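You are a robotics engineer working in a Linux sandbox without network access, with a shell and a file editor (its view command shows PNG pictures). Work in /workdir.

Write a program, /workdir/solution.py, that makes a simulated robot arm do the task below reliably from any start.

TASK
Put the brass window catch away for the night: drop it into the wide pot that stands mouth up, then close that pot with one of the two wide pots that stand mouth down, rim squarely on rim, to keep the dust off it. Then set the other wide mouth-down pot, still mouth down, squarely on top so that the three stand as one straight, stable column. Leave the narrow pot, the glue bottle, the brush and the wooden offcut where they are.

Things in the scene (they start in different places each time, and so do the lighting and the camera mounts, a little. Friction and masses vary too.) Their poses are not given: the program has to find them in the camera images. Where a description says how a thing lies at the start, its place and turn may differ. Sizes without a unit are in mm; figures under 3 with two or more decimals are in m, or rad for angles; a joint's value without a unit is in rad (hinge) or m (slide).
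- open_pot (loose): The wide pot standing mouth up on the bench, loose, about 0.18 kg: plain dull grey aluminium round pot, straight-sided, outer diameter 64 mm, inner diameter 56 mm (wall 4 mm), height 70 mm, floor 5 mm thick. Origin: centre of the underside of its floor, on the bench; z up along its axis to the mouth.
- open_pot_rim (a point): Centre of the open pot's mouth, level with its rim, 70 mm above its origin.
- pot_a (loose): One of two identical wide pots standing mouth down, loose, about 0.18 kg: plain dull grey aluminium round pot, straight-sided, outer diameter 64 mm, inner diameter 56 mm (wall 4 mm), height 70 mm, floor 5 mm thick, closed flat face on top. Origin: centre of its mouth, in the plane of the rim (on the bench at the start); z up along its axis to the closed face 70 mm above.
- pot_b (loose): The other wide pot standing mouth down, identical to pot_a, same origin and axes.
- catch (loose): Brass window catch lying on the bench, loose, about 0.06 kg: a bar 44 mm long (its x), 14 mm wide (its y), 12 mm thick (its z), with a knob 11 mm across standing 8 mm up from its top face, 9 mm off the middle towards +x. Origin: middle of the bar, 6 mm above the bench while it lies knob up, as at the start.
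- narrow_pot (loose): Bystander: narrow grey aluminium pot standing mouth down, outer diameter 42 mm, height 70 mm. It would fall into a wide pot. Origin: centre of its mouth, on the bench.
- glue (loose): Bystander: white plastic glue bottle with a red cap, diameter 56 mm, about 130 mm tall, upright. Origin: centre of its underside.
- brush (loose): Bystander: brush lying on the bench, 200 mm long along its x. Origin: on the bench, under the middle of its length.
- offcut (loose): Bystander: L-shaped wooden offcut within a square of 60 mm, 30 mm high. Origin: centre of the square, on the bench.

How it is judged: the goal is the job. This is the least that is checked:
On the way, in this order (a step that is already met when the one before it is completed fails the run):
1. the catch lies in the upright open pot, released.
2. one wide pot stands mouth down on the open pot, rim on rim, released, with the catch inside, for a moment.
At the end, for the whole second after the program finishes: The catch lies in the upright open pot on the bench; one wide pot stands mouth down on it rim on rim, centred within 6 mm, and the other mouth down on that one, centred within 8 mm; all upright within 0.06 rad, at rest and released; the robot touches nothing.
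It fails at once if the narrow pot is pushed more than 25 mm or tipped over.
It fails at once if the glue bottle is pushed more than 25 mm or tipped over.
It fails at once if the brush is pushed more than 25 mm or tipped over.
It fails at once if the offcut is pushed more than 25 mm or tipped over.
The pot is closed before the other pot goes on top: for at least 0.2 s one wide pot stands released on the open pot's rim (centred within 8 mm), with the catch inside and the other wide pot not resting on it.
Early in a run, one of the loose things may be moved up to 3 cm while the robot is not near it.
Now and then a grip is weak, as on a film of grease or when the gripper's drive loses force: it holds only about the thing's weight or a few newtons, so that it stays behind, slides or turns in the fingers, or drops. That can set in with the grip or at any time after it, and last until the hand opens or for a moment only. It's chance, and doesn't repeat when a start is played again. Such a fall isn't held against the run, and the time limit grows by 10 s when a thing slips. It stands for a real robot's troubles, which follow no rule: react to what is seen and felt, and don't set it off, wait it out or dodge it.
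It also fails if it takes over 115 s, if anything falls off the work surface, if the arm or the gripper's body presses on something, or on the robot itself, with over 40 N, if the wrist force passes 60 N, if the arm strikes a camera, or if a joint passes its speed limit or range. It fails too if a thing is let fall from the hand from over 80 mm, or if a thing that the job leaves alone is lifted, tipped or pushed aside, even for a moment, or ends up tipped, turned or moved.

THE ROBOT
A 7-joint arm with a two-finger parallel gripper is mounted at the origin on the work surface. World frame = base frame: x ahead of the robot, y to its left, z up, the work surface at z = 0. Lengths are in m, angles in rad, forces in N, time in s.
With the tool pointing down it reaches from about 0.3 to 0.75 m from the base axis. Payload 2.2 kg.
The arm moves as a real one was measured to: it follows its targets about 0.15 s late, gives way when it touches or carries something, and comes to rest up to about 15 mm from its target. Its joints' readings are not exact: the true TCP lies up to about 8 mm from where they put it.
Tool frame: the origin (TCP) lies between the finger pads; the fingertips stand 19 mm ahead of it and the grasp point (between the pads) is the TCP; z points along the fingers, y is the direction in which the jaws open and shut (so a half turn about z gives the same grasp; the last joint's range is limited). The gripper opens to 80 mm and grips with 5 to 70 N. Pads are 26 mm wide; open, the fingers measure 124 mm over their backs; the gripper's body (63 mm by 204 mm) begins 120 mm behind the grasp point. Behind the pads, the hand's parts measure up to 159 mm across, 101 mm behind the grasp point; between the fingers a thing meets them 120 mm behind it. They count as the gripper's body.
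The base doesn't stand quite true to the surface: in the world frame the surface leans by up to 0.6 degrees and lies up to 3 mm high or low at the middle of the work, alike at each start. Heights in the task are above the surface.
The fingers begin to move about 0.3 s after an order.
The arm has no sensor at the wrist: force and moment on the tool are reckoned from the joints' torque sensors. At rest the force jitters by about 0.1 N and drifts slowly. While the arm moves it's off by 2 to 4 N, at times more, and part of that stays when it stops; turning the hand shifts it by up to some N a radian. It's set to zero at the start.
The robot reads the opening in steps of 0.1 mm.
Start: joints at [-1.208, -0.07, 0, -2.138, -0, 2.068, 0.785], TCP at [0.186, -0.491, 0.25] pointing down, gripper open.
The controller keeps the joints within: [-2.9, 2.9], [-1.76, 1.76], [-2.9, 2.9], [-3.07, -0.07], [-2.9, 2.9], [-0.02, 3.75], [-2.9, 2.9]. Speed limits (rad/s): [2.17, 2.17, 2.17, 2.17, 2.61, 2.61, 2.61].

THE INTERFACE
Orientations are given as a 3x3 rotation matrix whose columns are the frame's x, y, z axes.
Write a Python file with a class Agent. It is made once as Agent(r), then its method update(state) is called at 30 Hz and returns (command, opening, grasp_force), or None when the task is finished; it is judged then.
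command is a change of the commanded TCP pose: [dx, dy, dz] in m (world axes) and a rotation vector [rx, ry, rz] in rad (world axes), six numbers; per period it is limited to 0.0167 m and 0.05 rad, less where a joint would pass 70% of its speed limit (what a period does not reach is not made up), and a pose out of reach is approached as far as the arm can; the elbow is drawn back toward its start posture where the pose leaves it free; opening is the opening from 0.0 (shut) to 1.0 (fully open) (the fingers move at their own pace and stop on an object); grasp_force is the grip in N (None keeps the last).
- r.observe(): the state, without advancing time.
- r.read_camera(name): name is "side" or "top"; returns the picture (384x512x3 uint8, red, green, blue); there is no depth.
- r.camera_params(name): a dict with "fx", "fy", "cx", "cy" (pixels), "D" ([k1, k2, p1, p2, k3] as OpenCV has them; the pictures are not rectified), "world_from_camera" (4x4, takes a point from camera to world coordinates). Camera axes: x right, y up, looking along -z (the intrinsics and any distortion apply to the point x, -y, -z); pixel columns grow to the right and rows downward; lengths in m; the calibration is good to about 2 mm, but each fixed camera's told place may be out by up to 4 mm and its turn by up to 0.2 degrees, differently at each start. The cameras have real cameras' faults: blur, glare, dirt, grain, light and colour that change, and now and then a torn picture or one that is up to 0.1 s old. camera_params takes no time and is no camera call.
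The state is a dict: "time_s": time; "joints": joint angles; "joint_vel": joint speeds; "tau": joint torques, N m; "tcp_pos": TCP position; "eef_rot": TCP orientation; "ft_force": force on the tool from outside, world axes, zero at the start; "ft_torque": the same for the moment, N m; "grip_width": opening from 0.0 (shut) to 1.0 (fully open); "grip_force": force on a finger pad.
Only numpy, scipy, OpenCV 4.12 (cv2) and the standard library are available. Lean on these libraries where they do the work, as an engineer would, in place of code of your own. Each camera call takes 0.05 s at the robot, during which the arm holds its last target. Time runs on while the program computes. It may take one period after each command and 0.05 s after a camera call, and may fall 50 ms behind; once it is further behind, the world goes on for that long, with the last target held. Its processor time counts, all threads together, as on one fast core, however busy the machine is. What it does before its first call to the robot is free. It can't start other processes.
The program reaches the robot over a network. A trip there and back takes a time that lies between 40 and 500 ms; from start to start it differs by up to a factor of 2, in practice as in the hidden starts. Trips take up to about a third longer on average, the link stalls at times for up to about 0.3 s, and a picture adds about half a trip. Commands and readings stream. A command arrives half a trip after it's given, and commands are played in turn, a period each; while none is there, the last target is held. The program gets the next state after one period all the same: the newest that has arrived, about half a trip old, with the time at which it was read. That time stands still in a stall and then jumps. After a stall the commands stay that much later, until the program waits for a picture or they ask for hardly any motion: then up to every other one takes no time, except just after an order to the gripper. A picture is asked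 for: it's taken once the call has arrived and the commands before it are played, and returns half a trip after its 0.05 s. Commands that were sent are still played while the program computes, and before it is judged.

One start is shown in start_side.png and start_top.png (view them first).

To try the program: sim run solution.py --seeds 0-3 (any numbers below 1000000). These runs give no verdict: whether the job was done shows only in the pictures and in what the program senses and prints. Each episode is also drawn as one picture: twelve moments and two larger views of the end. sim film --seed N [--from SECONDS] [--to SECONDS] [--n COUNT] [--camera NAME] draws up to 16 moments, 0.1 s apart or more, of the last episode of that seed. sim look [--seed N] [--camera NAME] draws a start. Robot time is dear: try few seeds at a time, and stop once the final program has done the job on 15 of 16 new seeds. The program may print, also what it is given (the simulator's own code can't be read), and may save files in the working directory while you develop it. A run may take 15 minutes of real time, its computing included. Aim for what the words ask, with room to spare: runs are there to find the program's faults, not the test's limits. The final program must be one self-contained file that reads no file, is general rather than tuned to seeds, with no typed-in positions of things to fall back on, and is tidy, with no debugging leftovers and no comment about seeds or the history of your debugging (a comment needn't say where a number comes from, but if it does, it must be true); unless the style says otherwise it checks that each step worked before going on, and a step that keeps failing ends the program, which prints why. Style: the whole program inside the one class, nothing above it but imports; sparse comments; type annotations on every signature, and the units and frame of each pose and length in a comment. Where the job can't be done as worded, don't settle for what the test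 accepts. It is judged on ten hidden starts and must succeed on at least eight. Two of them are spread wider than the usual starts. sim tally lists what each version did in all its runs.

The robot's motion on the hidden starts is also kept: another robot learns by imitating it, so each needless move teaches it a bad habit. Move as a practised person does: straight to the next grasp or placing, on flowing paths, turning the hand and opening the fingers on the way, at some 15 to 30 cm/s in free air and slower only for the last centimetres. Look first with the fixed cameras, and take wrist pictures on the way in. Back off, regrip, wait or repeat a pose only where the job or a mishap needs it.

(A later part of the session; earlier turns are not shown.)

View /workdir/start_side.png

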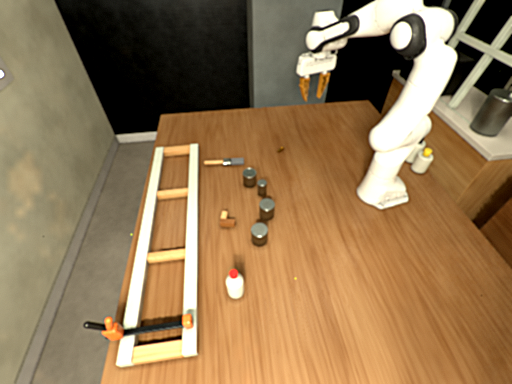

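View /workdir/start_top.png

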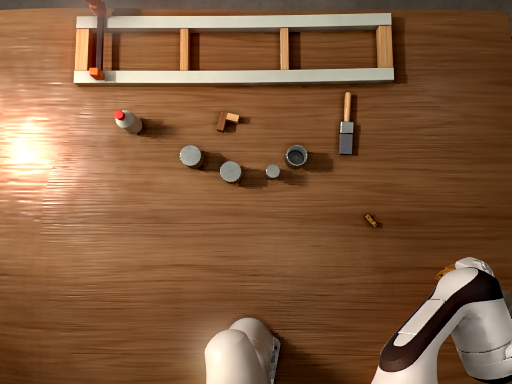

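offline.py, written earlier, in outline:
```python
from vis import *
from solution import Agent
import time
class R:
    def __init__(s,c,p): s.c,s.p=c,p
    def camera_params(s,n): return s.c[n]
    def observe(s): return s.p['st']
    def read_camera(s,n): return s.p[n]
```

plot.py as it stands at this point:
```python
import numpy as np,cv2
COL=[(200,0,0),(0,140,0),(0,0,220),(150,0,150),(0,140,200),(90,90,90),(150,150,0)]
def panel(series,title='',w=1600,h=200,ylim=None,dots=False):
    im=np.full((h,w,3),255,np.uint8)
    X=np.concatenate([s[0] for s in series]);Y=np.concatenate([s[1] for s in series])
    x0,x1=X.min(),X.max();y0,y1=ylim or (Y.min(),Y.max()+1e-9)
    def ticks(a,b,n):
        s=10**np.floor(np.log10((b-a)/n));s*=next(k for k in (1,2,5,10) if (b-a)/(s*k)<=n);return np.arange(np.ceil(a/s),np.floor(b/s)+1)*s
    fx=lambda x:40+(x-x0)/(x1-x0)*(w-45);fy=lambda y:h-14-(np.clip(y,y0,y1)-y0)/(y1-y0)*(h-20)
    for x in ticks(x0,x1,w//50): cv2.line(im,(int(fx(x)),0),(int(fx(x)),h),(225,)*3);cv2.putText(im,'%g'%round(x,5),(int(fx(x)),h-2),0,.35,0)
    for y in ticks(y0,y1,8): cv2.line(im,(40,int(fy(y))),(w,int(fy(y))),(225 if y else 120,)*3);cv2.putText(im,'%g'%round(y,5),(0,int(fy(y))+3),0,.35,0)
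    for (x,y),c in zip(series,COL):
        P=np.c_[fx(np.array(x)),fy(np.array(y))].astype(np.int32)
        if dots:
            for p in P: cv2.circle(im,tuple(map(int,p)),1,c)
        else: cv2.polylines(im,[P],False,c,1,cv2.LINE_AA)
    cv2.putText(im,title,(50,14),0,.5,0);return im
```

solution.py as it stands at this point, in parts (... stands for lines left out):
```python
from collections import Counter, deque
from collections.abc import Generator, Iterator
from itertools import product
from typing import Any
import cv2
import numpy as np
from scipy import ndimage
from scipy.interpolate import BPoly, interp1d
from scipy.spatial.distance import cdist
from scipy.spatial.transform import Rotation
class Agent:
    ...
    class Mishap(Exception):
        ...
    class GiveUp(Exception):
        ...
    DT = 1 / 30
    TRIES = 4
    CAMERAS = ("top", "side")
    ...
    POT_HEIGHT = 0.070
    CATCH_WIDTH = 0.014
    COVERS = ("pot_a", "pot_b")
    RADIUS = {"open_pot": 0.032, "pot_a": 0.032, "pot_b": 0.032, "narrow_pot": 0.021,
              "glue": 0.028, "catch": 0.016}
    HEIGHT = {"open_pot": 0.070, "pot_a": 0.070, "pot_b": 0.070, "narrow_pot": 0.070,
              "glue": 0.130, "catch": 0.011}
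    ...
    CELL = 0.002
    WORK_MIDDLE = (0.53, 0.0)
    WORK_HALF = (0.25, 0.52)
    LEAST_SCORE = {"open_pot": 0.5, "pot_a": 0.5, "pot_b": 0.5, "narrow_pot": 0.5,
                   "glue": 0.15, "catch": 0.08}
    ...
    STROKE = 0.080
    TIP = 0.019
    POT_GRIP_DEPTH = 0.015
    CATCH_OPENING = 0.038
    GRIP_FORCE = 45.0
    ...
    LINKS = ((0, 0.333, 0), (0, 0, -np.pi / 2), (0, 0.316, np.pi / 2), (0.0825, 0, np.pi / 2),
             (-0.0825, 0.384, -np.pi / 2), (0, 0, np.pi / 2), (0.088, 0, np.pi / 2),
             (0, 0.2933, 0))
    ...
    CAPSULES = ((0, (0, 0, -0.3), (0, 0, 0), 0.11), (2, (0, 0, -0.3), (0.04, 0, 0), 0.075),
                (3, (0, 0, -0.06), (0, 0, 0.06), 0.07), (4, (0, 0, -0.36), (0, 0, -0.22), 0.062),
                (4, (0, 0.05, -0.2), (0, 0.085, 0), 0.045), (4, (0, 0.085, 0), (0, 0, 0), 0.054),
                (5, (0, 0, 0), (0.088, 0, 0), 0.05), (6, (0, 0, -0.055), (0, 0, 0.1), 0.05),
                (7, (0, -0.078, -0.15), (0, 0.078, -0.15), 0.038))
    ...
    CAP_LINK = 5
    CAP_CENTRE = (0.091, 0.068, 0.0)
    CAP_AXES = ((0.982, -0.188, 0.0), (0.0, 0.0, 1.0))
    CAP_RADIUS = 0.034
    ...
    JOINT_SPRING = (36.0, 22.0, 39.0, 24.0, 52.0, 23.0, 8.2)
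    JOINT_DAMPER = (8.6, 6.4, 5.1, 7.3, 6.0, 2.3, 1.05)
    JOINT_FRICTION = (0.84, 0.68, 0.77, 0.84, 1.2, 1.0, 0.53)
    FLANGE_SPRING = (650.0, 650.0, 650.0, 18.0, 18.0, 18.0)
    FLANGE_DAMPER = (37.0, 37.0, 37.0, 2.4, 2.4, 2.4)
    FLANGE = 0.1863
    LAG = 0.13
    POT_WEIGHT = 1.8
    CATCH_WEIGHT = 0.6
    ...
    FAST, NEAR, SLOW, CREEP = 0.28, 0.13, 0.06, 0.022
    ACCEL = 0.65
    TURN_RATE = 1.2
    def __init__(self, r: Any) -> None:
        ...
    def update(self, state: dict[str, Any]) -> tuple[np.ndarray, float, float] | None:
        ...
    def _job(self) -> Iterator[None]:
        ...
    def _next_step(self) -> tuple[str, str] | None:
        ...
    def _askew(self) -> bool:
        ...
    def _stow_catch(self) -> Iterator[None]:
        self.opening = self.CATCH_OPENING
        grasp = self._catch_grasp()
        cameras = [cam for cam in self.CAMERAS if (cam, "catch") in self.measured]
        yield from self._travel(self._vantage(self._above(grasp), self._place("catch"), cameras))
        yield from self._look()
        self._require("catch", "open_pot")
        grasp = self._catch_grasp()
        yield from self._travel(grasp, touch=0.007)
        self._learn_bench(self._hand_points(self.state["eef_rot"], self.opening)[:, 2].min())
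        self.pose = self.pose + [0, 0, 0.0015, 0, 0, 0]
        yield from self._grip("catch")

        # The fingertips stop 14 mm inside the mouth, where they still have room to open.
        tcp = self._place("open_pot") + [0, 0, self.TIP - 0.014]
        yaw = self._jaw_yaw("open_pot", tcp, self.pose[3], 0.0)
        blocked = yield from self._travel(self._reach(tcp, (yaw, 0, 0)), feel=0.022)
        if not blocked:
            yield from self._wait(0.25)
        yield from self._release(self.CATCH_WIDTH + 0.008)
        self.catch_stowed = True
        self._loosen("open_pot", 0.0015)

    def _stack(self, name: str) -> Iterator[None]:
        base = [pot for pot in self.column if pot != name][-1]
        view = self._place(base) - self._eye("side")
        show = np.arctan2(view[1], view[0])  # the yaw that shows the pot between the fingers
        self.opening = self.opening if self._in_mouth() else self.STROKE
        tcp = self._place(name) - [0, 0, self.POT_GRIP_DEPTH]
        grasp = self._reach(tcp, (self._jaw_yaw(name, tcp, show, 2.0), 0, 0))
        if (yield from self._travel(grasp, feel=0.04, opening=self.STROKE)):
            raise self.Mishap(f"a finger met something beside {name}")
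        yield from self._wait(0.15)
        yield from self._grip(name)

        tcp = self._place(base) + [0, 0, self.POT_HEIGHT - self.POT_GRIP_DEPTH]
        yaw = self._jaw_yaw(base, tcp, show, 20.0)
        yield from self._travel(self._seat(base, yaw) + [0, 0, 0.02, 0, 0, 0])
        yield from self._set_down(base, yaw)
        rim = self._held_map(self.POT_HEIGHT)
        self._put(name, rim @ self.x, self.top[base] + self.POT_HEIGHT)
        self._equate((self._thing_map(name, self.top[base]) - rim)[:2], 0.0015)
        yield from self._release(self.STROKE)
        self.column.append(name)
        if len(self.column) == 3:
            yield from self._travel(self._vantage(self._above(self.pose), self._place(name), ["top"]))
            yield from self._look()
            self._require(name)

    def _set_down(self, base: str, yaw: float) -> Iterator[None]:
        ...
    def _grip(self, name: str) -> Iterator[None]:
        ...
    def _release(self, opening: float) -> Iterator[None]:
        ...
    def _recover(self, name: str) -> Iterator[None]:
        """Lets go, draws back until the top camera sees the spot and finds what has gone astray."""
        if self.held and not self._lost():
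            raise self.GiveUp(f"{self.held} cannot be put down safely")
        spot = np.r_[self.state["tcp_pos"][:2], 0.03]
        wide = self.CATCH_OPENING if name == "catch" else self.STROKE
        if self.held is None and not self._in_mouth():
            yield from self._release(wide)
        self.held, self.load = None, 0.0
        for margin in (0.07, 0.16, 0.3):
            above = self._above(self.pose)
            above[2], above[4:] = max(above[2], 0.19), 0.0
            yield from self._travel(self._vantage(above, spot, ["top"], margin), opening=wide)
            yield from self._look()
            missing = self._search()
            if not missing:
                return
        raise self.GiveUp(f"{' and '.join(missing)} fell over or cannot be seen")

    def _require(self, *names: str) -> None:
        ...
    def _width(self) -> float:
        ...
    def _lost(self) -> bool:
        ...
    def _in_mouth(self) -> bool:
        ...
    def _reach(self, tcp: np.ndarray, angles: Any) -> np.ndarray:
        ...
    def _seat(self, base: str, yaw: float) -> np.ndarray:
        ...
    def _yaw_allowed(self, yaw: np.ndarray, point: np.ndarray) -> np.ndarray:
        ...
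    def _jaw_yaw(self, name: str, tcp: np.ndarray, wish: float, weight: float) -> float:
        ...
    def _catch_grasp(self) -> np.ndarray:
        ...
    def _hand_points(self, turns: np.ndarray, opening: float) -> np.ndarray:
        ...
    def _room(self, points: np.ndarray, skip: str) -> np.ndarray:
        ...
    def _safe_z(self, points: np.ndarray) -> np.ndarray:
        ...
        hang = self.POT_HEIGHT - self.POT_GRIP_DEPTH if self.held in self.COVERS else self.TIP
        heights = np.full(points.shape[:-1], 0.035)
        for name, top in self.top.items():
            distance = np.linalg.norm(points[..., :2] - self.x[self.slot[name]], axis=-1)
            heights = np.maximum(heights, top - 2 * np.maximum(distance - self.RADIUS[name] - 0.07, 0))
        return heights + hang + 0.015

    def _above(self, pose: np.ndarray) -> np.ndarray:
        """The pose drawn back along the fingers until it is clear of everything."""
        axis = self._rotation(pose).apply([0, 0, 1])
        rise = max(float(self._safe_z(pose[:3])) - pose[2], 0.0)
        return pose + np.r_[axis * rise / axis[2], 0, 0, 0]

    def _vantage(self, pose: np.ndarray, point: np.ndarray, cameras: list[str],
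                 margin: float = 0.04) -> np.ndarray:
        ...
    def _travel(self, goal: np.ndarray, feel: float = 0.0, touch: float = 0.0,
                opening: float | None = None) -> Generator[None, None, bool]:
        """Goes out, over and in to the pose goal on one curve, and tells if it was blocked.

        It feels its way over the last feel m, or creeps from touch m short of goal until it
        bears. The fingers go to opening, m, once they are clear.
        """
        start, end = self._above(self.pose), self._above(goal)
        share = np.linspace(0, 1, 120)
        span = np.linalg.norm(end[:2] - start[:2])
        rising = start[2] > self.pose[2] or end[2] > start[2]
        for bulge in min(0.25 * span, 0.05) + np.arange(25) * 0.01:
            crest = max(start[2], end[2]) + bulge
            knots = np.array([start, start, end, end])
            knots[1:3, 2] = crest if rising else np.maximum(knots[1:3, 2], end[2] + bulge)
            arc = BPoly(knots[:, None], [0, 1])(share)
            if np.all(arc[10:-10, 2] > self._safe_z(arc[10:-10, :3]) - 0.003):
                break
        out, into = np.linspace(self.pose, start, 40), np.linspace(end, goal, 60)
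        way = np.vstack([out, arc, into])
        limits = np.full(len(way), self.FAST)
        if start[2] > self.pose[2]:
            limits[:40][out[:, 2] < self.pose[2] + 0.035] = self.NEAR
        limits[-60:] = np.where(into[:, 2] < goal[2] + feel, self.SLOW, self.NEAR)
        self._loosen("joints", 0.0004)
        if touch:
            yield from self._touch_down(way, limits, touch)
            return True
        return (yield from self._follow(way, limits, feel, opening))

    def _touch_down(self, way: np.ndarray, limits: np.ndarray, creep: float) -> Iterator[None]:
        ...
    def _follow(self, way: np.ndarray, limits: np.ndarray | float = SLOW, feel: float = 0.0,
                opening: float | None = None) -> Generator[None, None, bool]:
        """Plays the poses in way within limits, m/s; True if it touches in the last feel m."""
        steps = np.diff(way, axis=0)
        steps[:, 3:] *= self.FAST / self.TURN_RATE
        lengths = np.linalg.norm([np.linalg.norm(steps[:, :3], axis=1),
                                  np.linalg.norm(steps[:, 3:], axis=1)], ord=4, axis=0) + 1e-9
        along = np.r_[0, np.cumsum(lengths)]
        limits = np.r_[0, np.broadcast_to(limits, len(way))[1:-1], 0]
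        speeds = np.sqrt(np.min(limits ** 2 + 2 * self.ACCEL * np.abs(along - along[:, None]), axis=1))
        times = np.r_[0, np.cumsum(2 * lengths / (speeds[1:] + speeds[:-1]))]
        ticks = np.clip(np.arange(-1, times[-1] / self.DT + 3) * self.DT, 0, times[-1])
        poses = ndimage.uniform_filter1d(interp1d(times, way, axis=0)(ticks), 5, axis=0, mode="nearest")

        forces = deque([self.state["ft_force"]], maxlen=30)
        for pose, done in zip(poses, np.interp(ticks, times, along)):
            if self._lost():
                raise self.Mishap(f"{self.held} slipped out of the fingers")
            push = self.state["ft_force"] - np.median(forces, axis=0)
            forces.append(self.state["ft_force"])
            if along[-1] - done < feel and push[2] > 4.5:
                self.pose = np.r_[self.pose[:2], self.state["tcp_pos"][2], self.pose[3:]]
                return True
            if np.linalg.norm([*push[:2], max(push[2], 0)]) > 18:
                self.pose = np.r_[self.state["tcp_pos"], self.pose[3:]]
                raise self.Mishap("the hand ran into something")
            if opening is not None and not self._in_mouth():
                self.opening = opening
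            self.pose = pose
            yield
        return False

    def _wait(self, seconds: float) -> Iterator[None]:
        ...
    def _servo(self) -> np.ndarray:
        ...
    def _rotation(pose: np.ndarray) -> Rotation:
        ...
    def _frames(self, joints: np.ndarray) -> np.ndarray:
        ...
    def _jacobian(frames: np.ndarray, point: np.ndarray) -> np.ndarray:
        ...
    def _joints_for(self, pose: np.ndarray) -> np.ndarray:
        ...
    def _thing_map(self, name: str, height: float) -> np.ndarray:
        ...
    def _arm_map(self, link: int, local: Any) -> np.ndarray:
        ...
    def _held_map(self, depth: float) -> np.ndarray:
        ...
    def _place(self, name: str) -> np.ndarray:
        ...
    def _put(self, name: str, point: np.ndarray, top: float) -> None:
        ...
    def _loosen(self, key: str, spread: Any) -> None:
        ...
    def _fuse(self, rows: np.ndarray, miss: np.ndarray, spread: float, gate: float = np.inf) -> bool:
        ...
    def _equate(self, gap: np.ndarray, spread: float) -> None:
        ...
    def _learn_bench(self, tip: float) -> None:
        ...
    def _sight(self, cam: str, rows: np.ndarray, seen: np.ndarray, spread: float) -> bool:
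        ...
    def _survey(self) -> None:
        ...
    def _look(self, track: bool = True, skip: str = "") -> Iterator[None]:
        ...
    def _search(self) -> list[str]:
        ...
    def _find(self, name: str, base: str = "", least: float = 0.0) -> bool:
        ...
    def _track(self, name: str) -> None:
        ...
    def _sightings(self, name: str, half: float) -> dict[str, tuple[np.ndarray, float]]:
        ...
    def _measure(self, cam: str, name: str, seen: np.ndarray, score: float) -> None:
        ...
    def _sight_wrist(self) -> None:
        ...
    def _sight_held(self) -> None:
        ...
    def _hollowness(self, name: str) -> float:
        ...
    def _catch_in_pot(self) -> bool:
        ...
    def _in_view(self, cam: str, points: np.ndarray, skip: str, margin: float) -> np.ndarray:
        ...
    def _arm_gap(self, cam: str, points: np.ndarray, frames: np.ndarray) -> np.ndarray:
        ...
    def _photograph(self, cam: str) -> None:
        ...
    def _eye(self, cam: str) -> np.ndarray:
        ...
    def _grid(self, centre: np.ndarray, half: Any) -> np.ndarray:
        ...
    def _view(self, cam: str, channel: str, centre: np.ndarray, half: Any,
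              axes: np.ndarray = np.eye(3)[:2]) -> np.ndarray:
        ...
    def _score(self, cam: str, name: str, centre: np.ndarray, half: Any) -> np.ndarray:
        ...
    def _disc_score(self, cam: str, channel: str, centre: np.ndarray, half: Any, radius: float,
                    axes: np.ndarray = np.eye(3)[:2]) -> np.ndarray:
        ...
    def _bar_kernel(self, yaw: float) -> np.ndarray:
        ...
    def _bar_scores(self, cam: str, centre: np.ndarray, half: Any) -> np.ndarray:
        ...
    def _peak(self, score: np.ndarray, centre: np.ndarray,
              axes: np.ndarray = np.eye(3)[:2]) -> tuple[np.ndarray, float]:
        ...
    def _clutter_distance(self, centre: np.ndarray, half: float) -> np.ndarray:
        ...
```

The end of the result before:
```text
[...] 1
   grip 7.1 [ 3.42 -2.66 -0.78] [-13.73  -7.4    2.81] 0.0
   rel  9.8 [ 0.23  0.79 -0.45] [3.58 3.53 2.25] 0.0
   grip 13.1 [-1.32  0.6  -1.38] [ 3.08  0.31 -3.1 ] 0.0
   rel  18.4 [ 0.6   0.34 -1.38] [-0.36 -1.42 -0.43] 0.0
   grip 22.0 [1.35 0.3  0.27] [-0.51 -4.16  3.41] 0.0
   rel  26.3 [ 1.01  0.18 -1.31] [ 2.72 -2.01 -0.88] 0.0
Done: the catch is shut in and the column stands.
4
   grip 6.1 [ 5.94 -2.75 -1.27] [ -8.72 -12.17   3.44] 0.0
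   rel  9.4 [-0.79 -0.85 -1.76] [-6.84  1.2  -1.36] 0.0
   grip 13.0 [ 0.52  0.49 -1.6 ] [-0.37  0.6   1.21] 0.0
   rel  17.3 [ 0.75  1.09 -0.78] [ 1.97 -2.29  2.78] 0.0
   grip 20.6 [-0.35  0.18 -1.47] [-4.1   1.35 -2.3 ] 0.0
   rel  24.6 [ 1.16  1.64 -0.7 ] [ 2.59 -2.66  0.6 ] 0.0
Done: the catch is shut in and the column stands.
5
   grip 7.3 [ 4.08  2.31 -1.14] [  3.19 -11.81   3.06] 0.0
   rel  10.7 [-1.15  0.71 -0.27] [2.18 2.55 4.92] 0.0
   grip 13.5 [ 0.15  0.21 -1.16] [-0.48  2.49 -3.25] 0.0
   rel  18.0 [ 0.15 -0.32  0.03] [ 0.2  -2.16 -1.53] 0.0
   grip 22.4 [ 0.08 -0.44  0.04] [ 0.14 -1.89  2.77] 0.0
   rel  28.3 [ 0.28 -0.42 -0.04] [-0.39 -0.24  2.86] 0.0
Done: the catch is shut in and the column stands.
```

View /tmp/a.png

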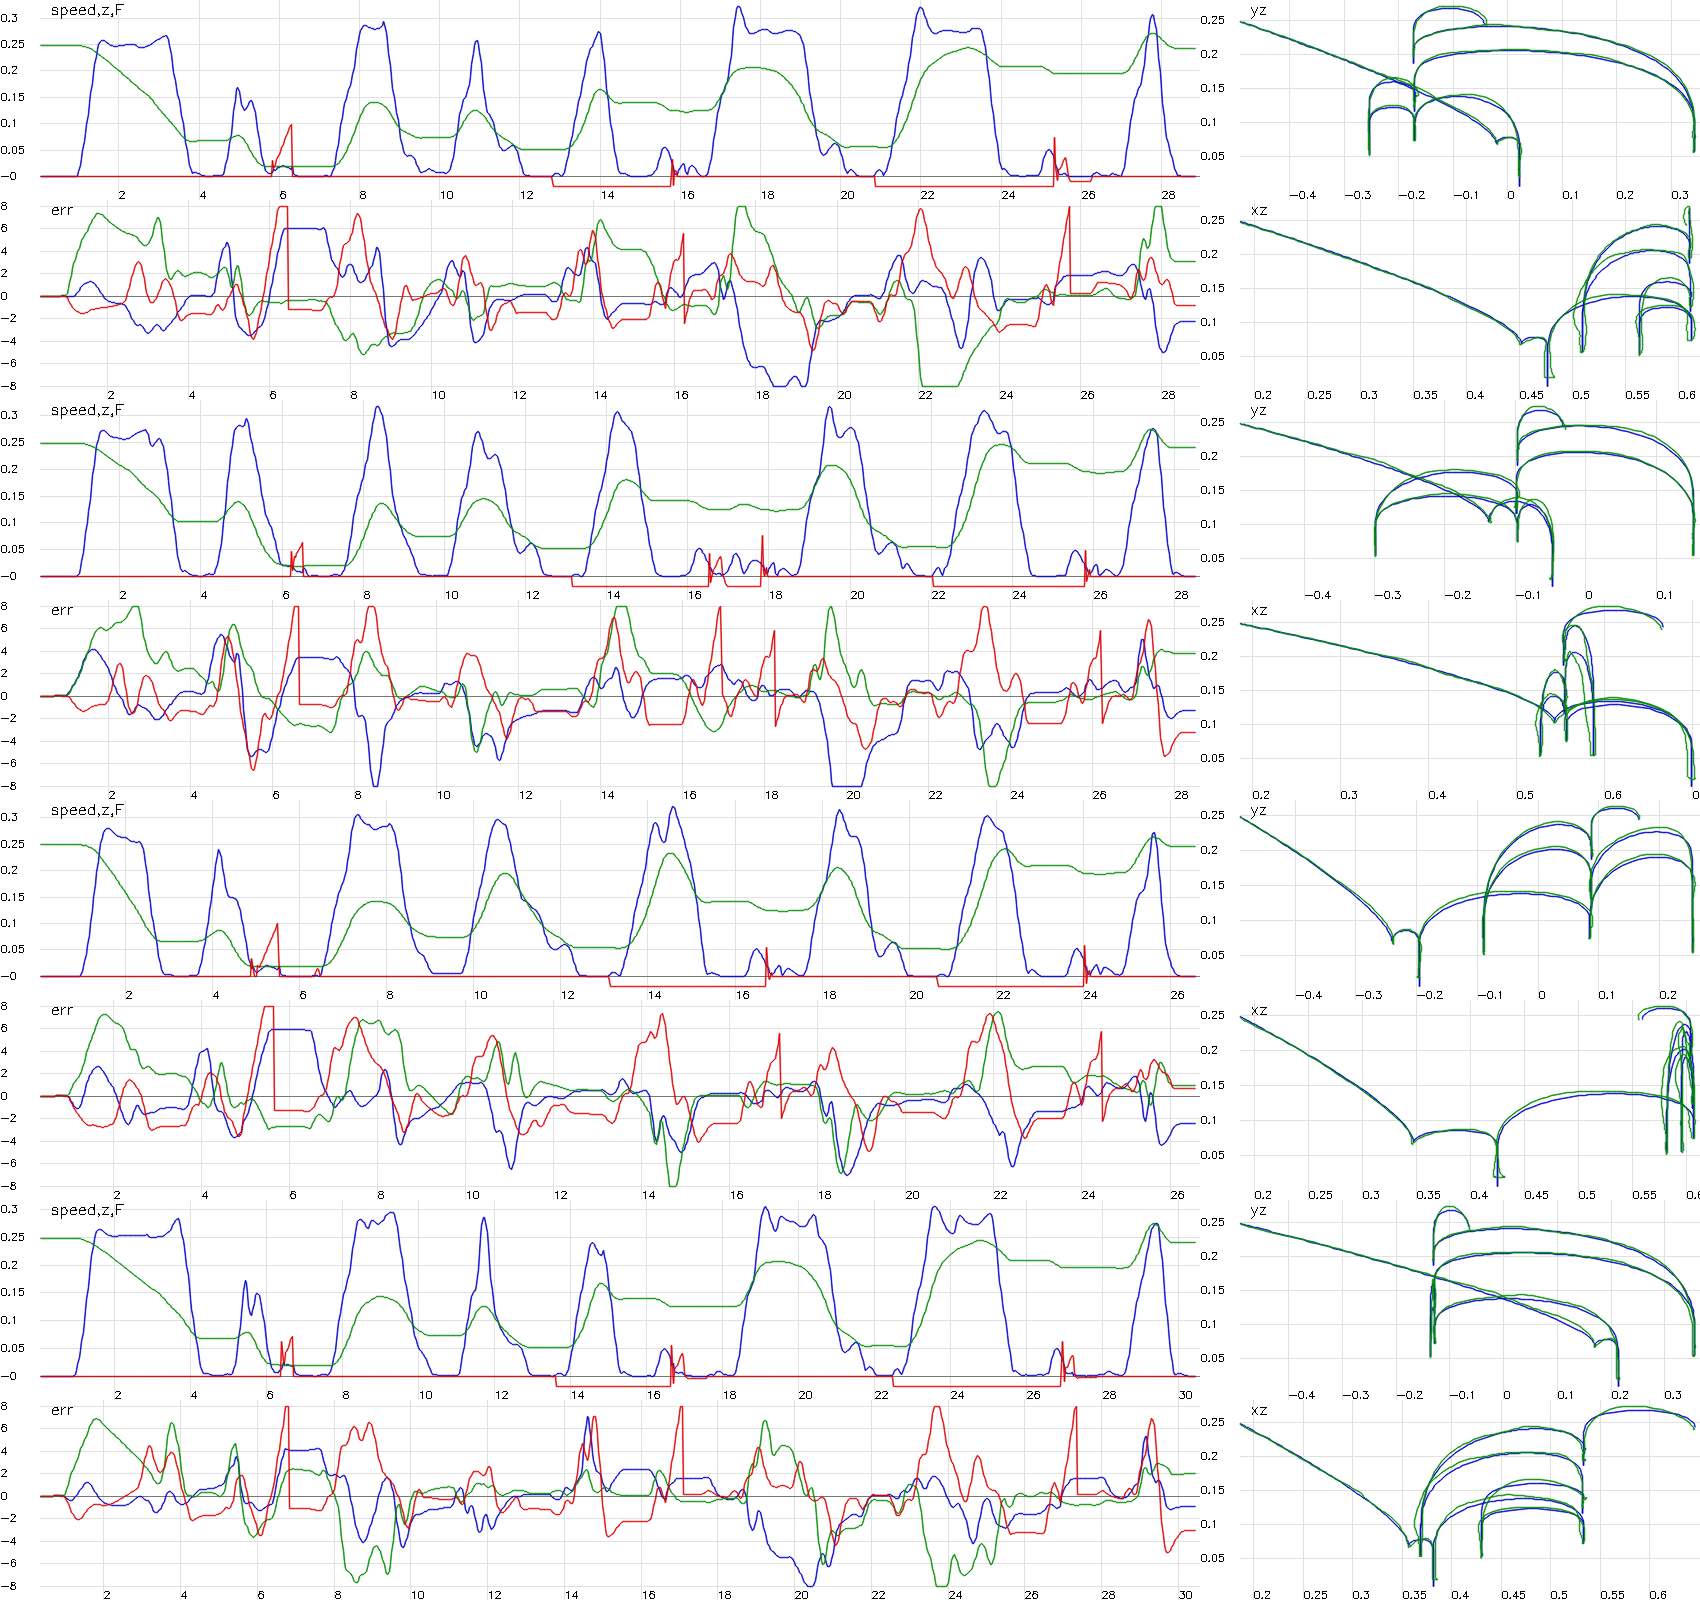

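```bash
cd /workdir; python3 - <<'E'
s=open('solution.py').read()
a=s.index("        span = np.linalg.norm(end[:2] - start[:2])\n");b=s.index("            arc = BPoly")
s=s[:a]+'''        crest = max(start[2], end[2])
        leaving = start[2] > self.pose[2] + 0.005
        if leaving and from_above:
            crest += min(0.25 * np.linalg.norm(end[:2] - start[:2]), 0.05)
        knots = start + np.outer([0, 0 if leaving else 0.3, 1 if from_above else 0.7, 1], end - start)
        knots[1:3, 3:] = start[3:], end[3:]
        for extra in np.arange(25) * 0.01:
            knots[1:3, 2] = crest + extra
            if not leaving:
                knots[1:3, 2] -= (crest - end[2]) * np.array([0.15, 0.4] if from_above else [0.3, 0.7])
'''+s[b:]
s=s.replace("""                opening: float | None = None) -> Generator[None, None, bool]:
        \"\"\"Goes out""","""                opening: float | None = None, from_above: bool = True) -> Generator[None, None, bool]:
        \"\"\"Goes out""").replace("        if start[2] > self.pose[2]:\n","        if leaving:\n")
s=s.replace("""        yield from self._travel(self._vantage(self._above(grasp), self._place("catch"), cameras))
""","""        pause = self._vantage(self._above(grasp, 0.04), self._place("catch"), cameras)
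        yield from self._travel(pause, from_above=False)
""").replace("""            yield from self._travel(self._vantage(self._above(self.pose), self._place(name), ["top"]))
""","""            away = self._vantage(self._above(self.pose, 0.03), self._place(name), ["top"])
            yield from self._travel(away, from_above=False)
""").replace("""            yield from self._travel(self._vantage(above, spot, ["top"], margin), opening=wide)
""","""            away = self._vantage(above, spot, ["top"], margin)
            yield from self._travel(away, opening=wide, from_above=False)
""").replace("def _above(self, pose: np.ndarray)","def _above(self, pose: np.ndarray, spare: float = 0.0)").replace("until it is clear of everything.","until it clears everything by spare m.").replace("pose[:3])) - pose[2], 0.0)","pose[:3])) + spare - pose[2], 0.0)")
open('solution.py','w').write(s)
E
cat > tail.py <<'E'

Base = Agent
class Agent(Base):
    def __init__(s, r):
        np.set_printoptions(precision=1, suppress=True, linewidth=200)
        s.L=[]; s.PI=[]; s.EV=[]
        super().__init__(r)
    def say(s,*a): print('%.1f'%s.state['time_s'],*a)
    def _photograph(s,cam):
        r=s.robot
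        class W:
            def read_camera(w,c): w.im=r.read_camera(c); return w.im
            def observe(w): return r.observe()
        s.robot=w=W(); super()._photograph(cam); s.robot=r
        s.PI.append(dict(cam=cam,im=w.im,st=s.state,x=s.x.copy(),cov=s.cov.copy(),top=dict(s.top),held=s.held,column=list(s.column),measured=set(s.measured),stowed=s.catch_stowed))
    def _sight(s,cam,rows,seen,spread):
        m=(seen-rows@s.x)*1e3; ok=super()._sight(cam,rows,seen,spread)
        if rows[:,:7].any() or not ok: s.say('  sight',cam,'arm' if rows[:,:7].any() else '',m[:2],'sd%.1f'%(spread*1e3),'' if ok else 'REFUSED')
        return ok
    def _fuse(s,rows,miss,spread,gate=np.inf):
        x=s.x.copy(); ok=super()._fuse(rows,miss,spread,gate); s.EV.append((s.state,rows,miss,spread,x,ok)); return ok
    def _equate(s,gap,spread):
        if len(gap)==1: s.say('  touch z',gap@s.x*1e3)
        super()._equate(gap,spread)
    def _track(s,n):
        p=s._place(n); sg=s._sightings(n,.008)
        if n in s.column[1:]: s.say('  COLUMN',n,*['%s %.2f %s'%(c,v[1],(v[0]-s._thing_map(s.column[-2],s.top[n])@s.x)[:2]*1e3) for c,v in sg.items()])
        super()._track(n)
        if n not in s.top: s.say('  GONE',n,{c:round(v[1],2) for c,v in sg.items()})
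        elif np.linalg.norm(s._place(n)-p)>.002: s.say('  MOVED',n,(s._place(n)-p)*1e3,{c:round(v[1],2) for c,v in sg.items()})
    def _catch_in_pot(s):
        v=super()._catch_in_pot(); s.say('  in pot',v); return v
    def _grip(s,n):
        s.say('grip',n,s.pose[:3]*1e3,np.degrees(s.pose[3:]),'err',(s.state['tcp_pos']-s.pose[:3])*1e3)
        yield from super()._grip(n); s.say('  w %.1f'%(s._width()*1e3),'held',s.x[s.slot['held']]*1e3,'err',(s.state['tcp_pos']-s.pose[:3])*1e3)
    def _release(s,o):
        s.say('release',s.pose[:3]*1e3,np.degrees(s.pose[3:4]),'err',(s.state['tcp_pos']-s.pose[:3])*1e3,'est',(s.x[s.slot[s.held]]-s.x[s.slot[s.column[-1]]])*1e3 if s.held in s.COVERS else '')
        yield from super()._release(o)
    def update(s,st):
        import pickle,traceback
        try: u=super().update(st)
        except Exception: print(traceback.format_exc()); u=None
        s.L.append((st,s.pose.copy(),s.sent[0].copy(),s.sent[1].as_matrix(),s.opening,s.held,s.trim.copy()))
        if u is None:
            k='%.5f'%s._eye('top')[0]; s.say('log',k,'dq',s.x[:7]*1e3,'bench',s.x[s.slot['bench']]*1e3,'trim',s.trim*1e3)
            pickle.dump((s.L,s.PI,s.params,s.EV),open(f'data/run/{k}.pkl','wb'))
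        return u
E
mkdir -p data/run; cat > go.sh <<'E'
cd /workdir; cat solution.py tail.py > dev.py; sim run dev.py --seeds $1 | tee /tmp/out | tee -a data/all.log
awk '/^seed [0-9]+:/{s=$2;sub(":","",s)} $2=="log"{system("mv data/run/"$3".pkl data/run/s"s".pkl")}' /tmp/out
E
bash go.sh 0-1
```

```text
seed 0: ran (30.99 s, 0.38 s of it while the program computed)
  peaks (forces smoothed over 0.04 s; joint_speed as a share of its limit): {'wrist_N': 10.02, 'joint_speed': 0.46}
  printed:
    4.4   sight top arm [-1.4  0.3] sd0.9 
    4.7   MOVED open_pot [10.  13.3  0.1] {'top': 0.62, 'side': 0.64}
    4.7   MOVED catch [2.9 6.3 0. ] {'side': 0.32}
    6.2   touch z [0.9]
    6.2 grip catch [481.1  28.   22. ] [52.4 -0.  -0. ] err [-0.5  0.1 -1.5]
    6.7   sight top arm [-0.6 -0.4] sd0.9 
    7.1   w 11.5 held [0. 0. 0.] err [ 1. -1. -1.]
    9.5 release [ 624.9 -157.1   75.1] [52.4] err [-0.9 -5.3  2. ] est 
    12.1 grip pot_b [ 565.8 -254.8   54.4] [72.4  0.  -0. ] err [-0.6  0.6  7.3]
    12.6   sight top arm [0.3 2.9] sd0.7 
    13.0   in pot False
    13.1   w 61.1 held [ -4.1   0.  -17.3] err [ 0.6  1.8 -2.1]
    15.0   sight top arm [ 0.6 -0.4] sd0.9 
    16.7   touch z [-0.2]
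    16.7 release [ 624.8 -154.4  123. ] [87.4] err [ 1.1 -0.6  0. ] est [ 0.9 -0.5]
    20.8 grip pot_a [513.7 342.3  59.7] [87.4 -0.  -0. ] err [-1.6 -0.6  7.7]
    21.3   sight top arm [ 0.6 -1.4] sd1.0 
    21.7   COLUMN pot_b top 0.73 [-0. -1.] side 0.59 [0.6 1. ]
    21.7   w 60.5 held [  1.1   0.  -15.8] err [ 2.1 -0.5 -0.4]
    25.1   sight top arm [ 0.3 -1.3] sd0.9 
    25.4   sight side arm [0.8 4.1] sd2.0 
    26.7   touch z [0.5]
    26.7 release [ 624.7 -160.9  196.6] [87.4] err [1.5 1.  0. ] est [1.1 1.2]
    29.3   sight top arm [1.1 1. ] sd0.8 
    29.6   COLUMN pot_a top 0.72 [1.6 3.5]
    29.6   MOVED pot_a [ 0.3  2.1 -0.2] {'top': 0.72}
    Done: the catch is shut in and the column stands.
    29.6 log 0.36122 dq [ 1.   1.6  0.9 -5.3  1.3 -0.1  0. ] bench [-1.1 -0.2  6.7] trim [-1.2 -0.1  0.8 -2.6  2.2 -3.5]
seed 1: ran (33.83 s, 0.36 s of it while the program computed)
  peaks (forces smoothed over 0.04 s; joint_speed as a share of its limit): {'wrist_N': 9.96, 'joint_speed': 0.51}
  printed:
    3.7   sight top arm [-4.   5.8] sd0.9 
    Recovering: a finger came down on something at the catch
    5.6 release [704.1 -53.7  39.5] [22.] err [ 1.4 -0.6  0. ] est 
    7.9   sight top arm [-0.4 -0.1] sd1.1 
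    8.2   MOVED catch [-13.3  -0.8   0.1] {'top': 0.17, 'side': 0.1}
    10.2   sight top arm [-0.3  0.1] sd0.8 
    12.0   touch z [0.9]
    12.0 grip catch [691.2 -54.5  22.7] [55.9  0.  -0. ] err [-1.7 -0.3 -1.5]
    12.4   sight top arm [-1.1 -0.9] sd1.3 
    12.8   w 11.5 held [0. 0. 0.] err [ 1.   1.2 -0.8]
    14.9 release [ 561.6 -102.5   76.7] [55.9] err [-2.4  1.9 -1.6] est 
    17.7 grip pot_b [ 531.7 -304.8   56. ] [70.9 -0.   0. ] err [-0.1  1.   3.3]
    18.1   sight top arm [-0.3  1.8] sd0.8 
    18.4   in pot True
    18.5   w 60.8 held [ -2.1   0.  -17.4] err [ 0.9  0.9 -2.2]
    20.6   sight top arm [0.3 0.2] sd0.8 
    20.9   sight side arm [-1.9  1.8] sd2.0 
    21.9   touch z [0.3]
    21.9 release [ 561.5 -100.2  125. ] [85.9] err [0.6 0.  0. ] est [-0.   0.2]
    25.2 grip pot_a [595.6 147.4  58. ] [85.9 -0.   0. ] err [-1.4 -0.   3.7]
    25.6   sight top arm [ 1.2 -0.8] sd0.8 
    25.8   COLUMN pot_b top 0.78 [ 0.8 -2.6]
    25.8   MOVED pot_b [ 0.5 -2.4 -0.1] {'top': 0.78}
    25.9   w 61.4 held [  1.4   0.  -17.3] err [-0.8 -1.  -2.3]
    28.4   sight top arm [-1.   0.3] sd1.0 
    28.7   sight side arm [-1.1  5.5] sd2.0 
    29.9   touch z [-1.4]
    29.9 release [ 561.5 -106.5  193.9] [85.9] err [1.  0.7 0. ] est [0.6 1.2]
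    32.2   sight top arm [-0.1 -0.1] sd0.8 
    32.5   COLUMN pot_a top 0.77 [1.2 2.7] side 0.55 [0.9 3.4]
    Done: the catch is shut in and the column stands.
    32.5 log 0.34617 dq [ 0.9  1.2  1.7 -5.   0.3 -1.4 -0. ] bench [-0.8 -0.6  5.5] trim [-0.4  0.   0.6 -5.   0.3 -2.3]
seed 0 drawn, picture: /workdir/pics/film_15_0.png
seed 1 drawn, picture: /workdir/pics/film_15_1.png
2 run
```

View /workdir/pics/film_15_1.png

```bash
cd /workdir; cat > replay.py <<'E'
from offline import *
from plot import *
def load(s): return pickle.load(open(f'data/run/s{s}.pkl','rb'))
def at(run,i):
    L,PI,c,EV=run;p=PI[i];a=Agent(R(c,{p['cam']:p['im'],'st':p['st']}));a._photograph(p['cam'])
    a.x,a.cov,a.top,a.held,a.column,a.measured=p['x'].copy(),p['cov'].copy(),dict(p['top']),p['held'],list(p['column']),set(p['measured']);a.pictures[p['cam']]['rgb']=p['im'][...,::-1].copy();return a
def big(im,k=3): return cv2.resize(im,None,fx=k,fy=k,interpolation=cv2.INTER_CUBIC)
def u8(x): return cv2.cvtColor(np.clip(x,0,255).astype('uint8'),8)
def sheet(T,n):
    T=list(T)
    while len(T)%n: T.append(T[0]*0)
    return np.vstack([np.hstack(T[i:i+n]) for i in range(0,len(T),n)])
def trace(s,t0=0,t1=999):
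    L=[l for l in load(s)[0] if t0<l[0]['time_s']<t1];t=np.array([l[0]['time_s'] for l in L]);g=lambda k:np.array([l[0][k] for l in L]);P=np.array([l[1] for l in L]);X=g('tcp_pos')
    return np.vstack([panel([(t[2:],np.linalg.norm(X[2:]-X[:-2],axis=1)/(t[2:]-t[:-2]+1e-3)),(t,X[:,2]),(t,P[:,2])],f'{s} speed z',1800),panel([(t[9:],(X[9:,i]-P[:-9,i])*1e3) for i in range(3)],'err',1800,ylim=(-10,10)),
      panel([(t,g('ft_force')[:,i]) for i in range(3)],'F',1800),panel([(t,g('grip_width')*80),(t,g('grip_force')),(t,[l[4]*1e3 for l in L])],'grip',1800,150)])
E
python3 - <<'E'
from replay import *
cv2.imwrite('/tmp/a.png',np.vstack([trace(0),trace(1)]))
T=[]
for s in (0,1):
    r=load(s)
    for i,p in enumerate(r[1]):
        if p['cam']=='side' and p['held']:
            a=at(r,i);c=a._held_map(0)@a.x;h=(.07,.07);sc=a._score('side',a.held,c,h);print(sc.max())
            for im in (a._view('side','rgb',c,h),u8(220+150*a._view('side','grey',c,h)),u8(sc*350)):
                im=big(im,4);cv2.circle(im,(142,142),64,(0,255,0));T.append(cv2.transpose(im))
for s,ii in ((0,(1,3)),(1,(2,4,6))):
    r=load(s)
    for i in ii:
        a=at(r,i);c=at(r,2)._place('catch');T.append(big(a._view(r[1][i]['cam'],'rgb',c,h),4))
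r=load(0);a=at(r,2);T.append(big(a._view('top','rgb',a._place('open_pot'),h),4))
cv2.imwrite('/tmp/b.png',sheet(T,6))
E
```

View /tmp/a.png

View /tmp/b.png

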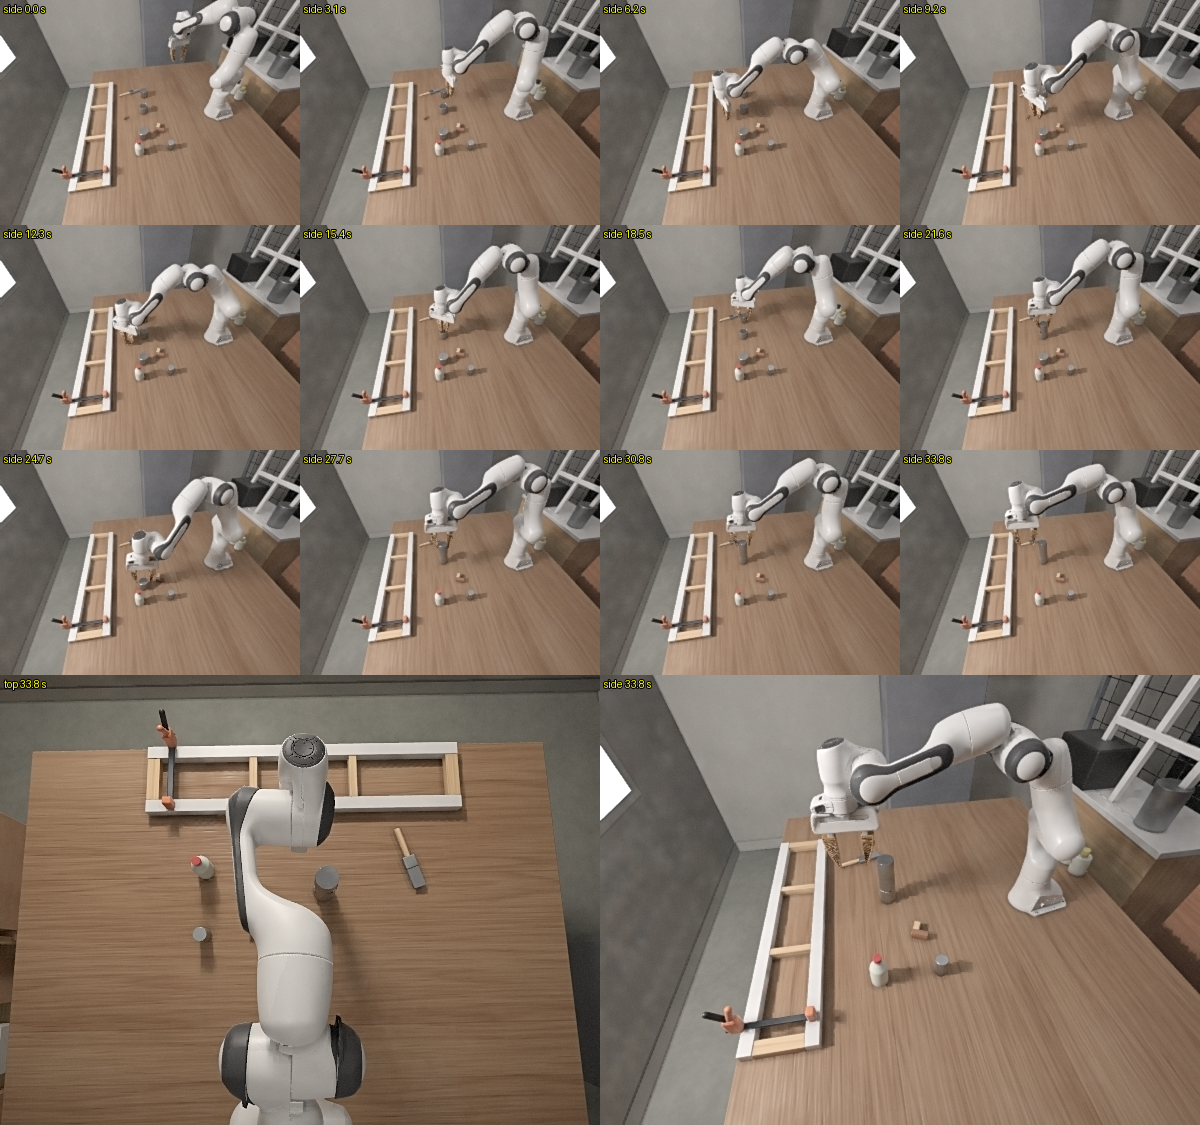

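```text
0.4301129
0.51560193
0.55285704
0.50820684
```

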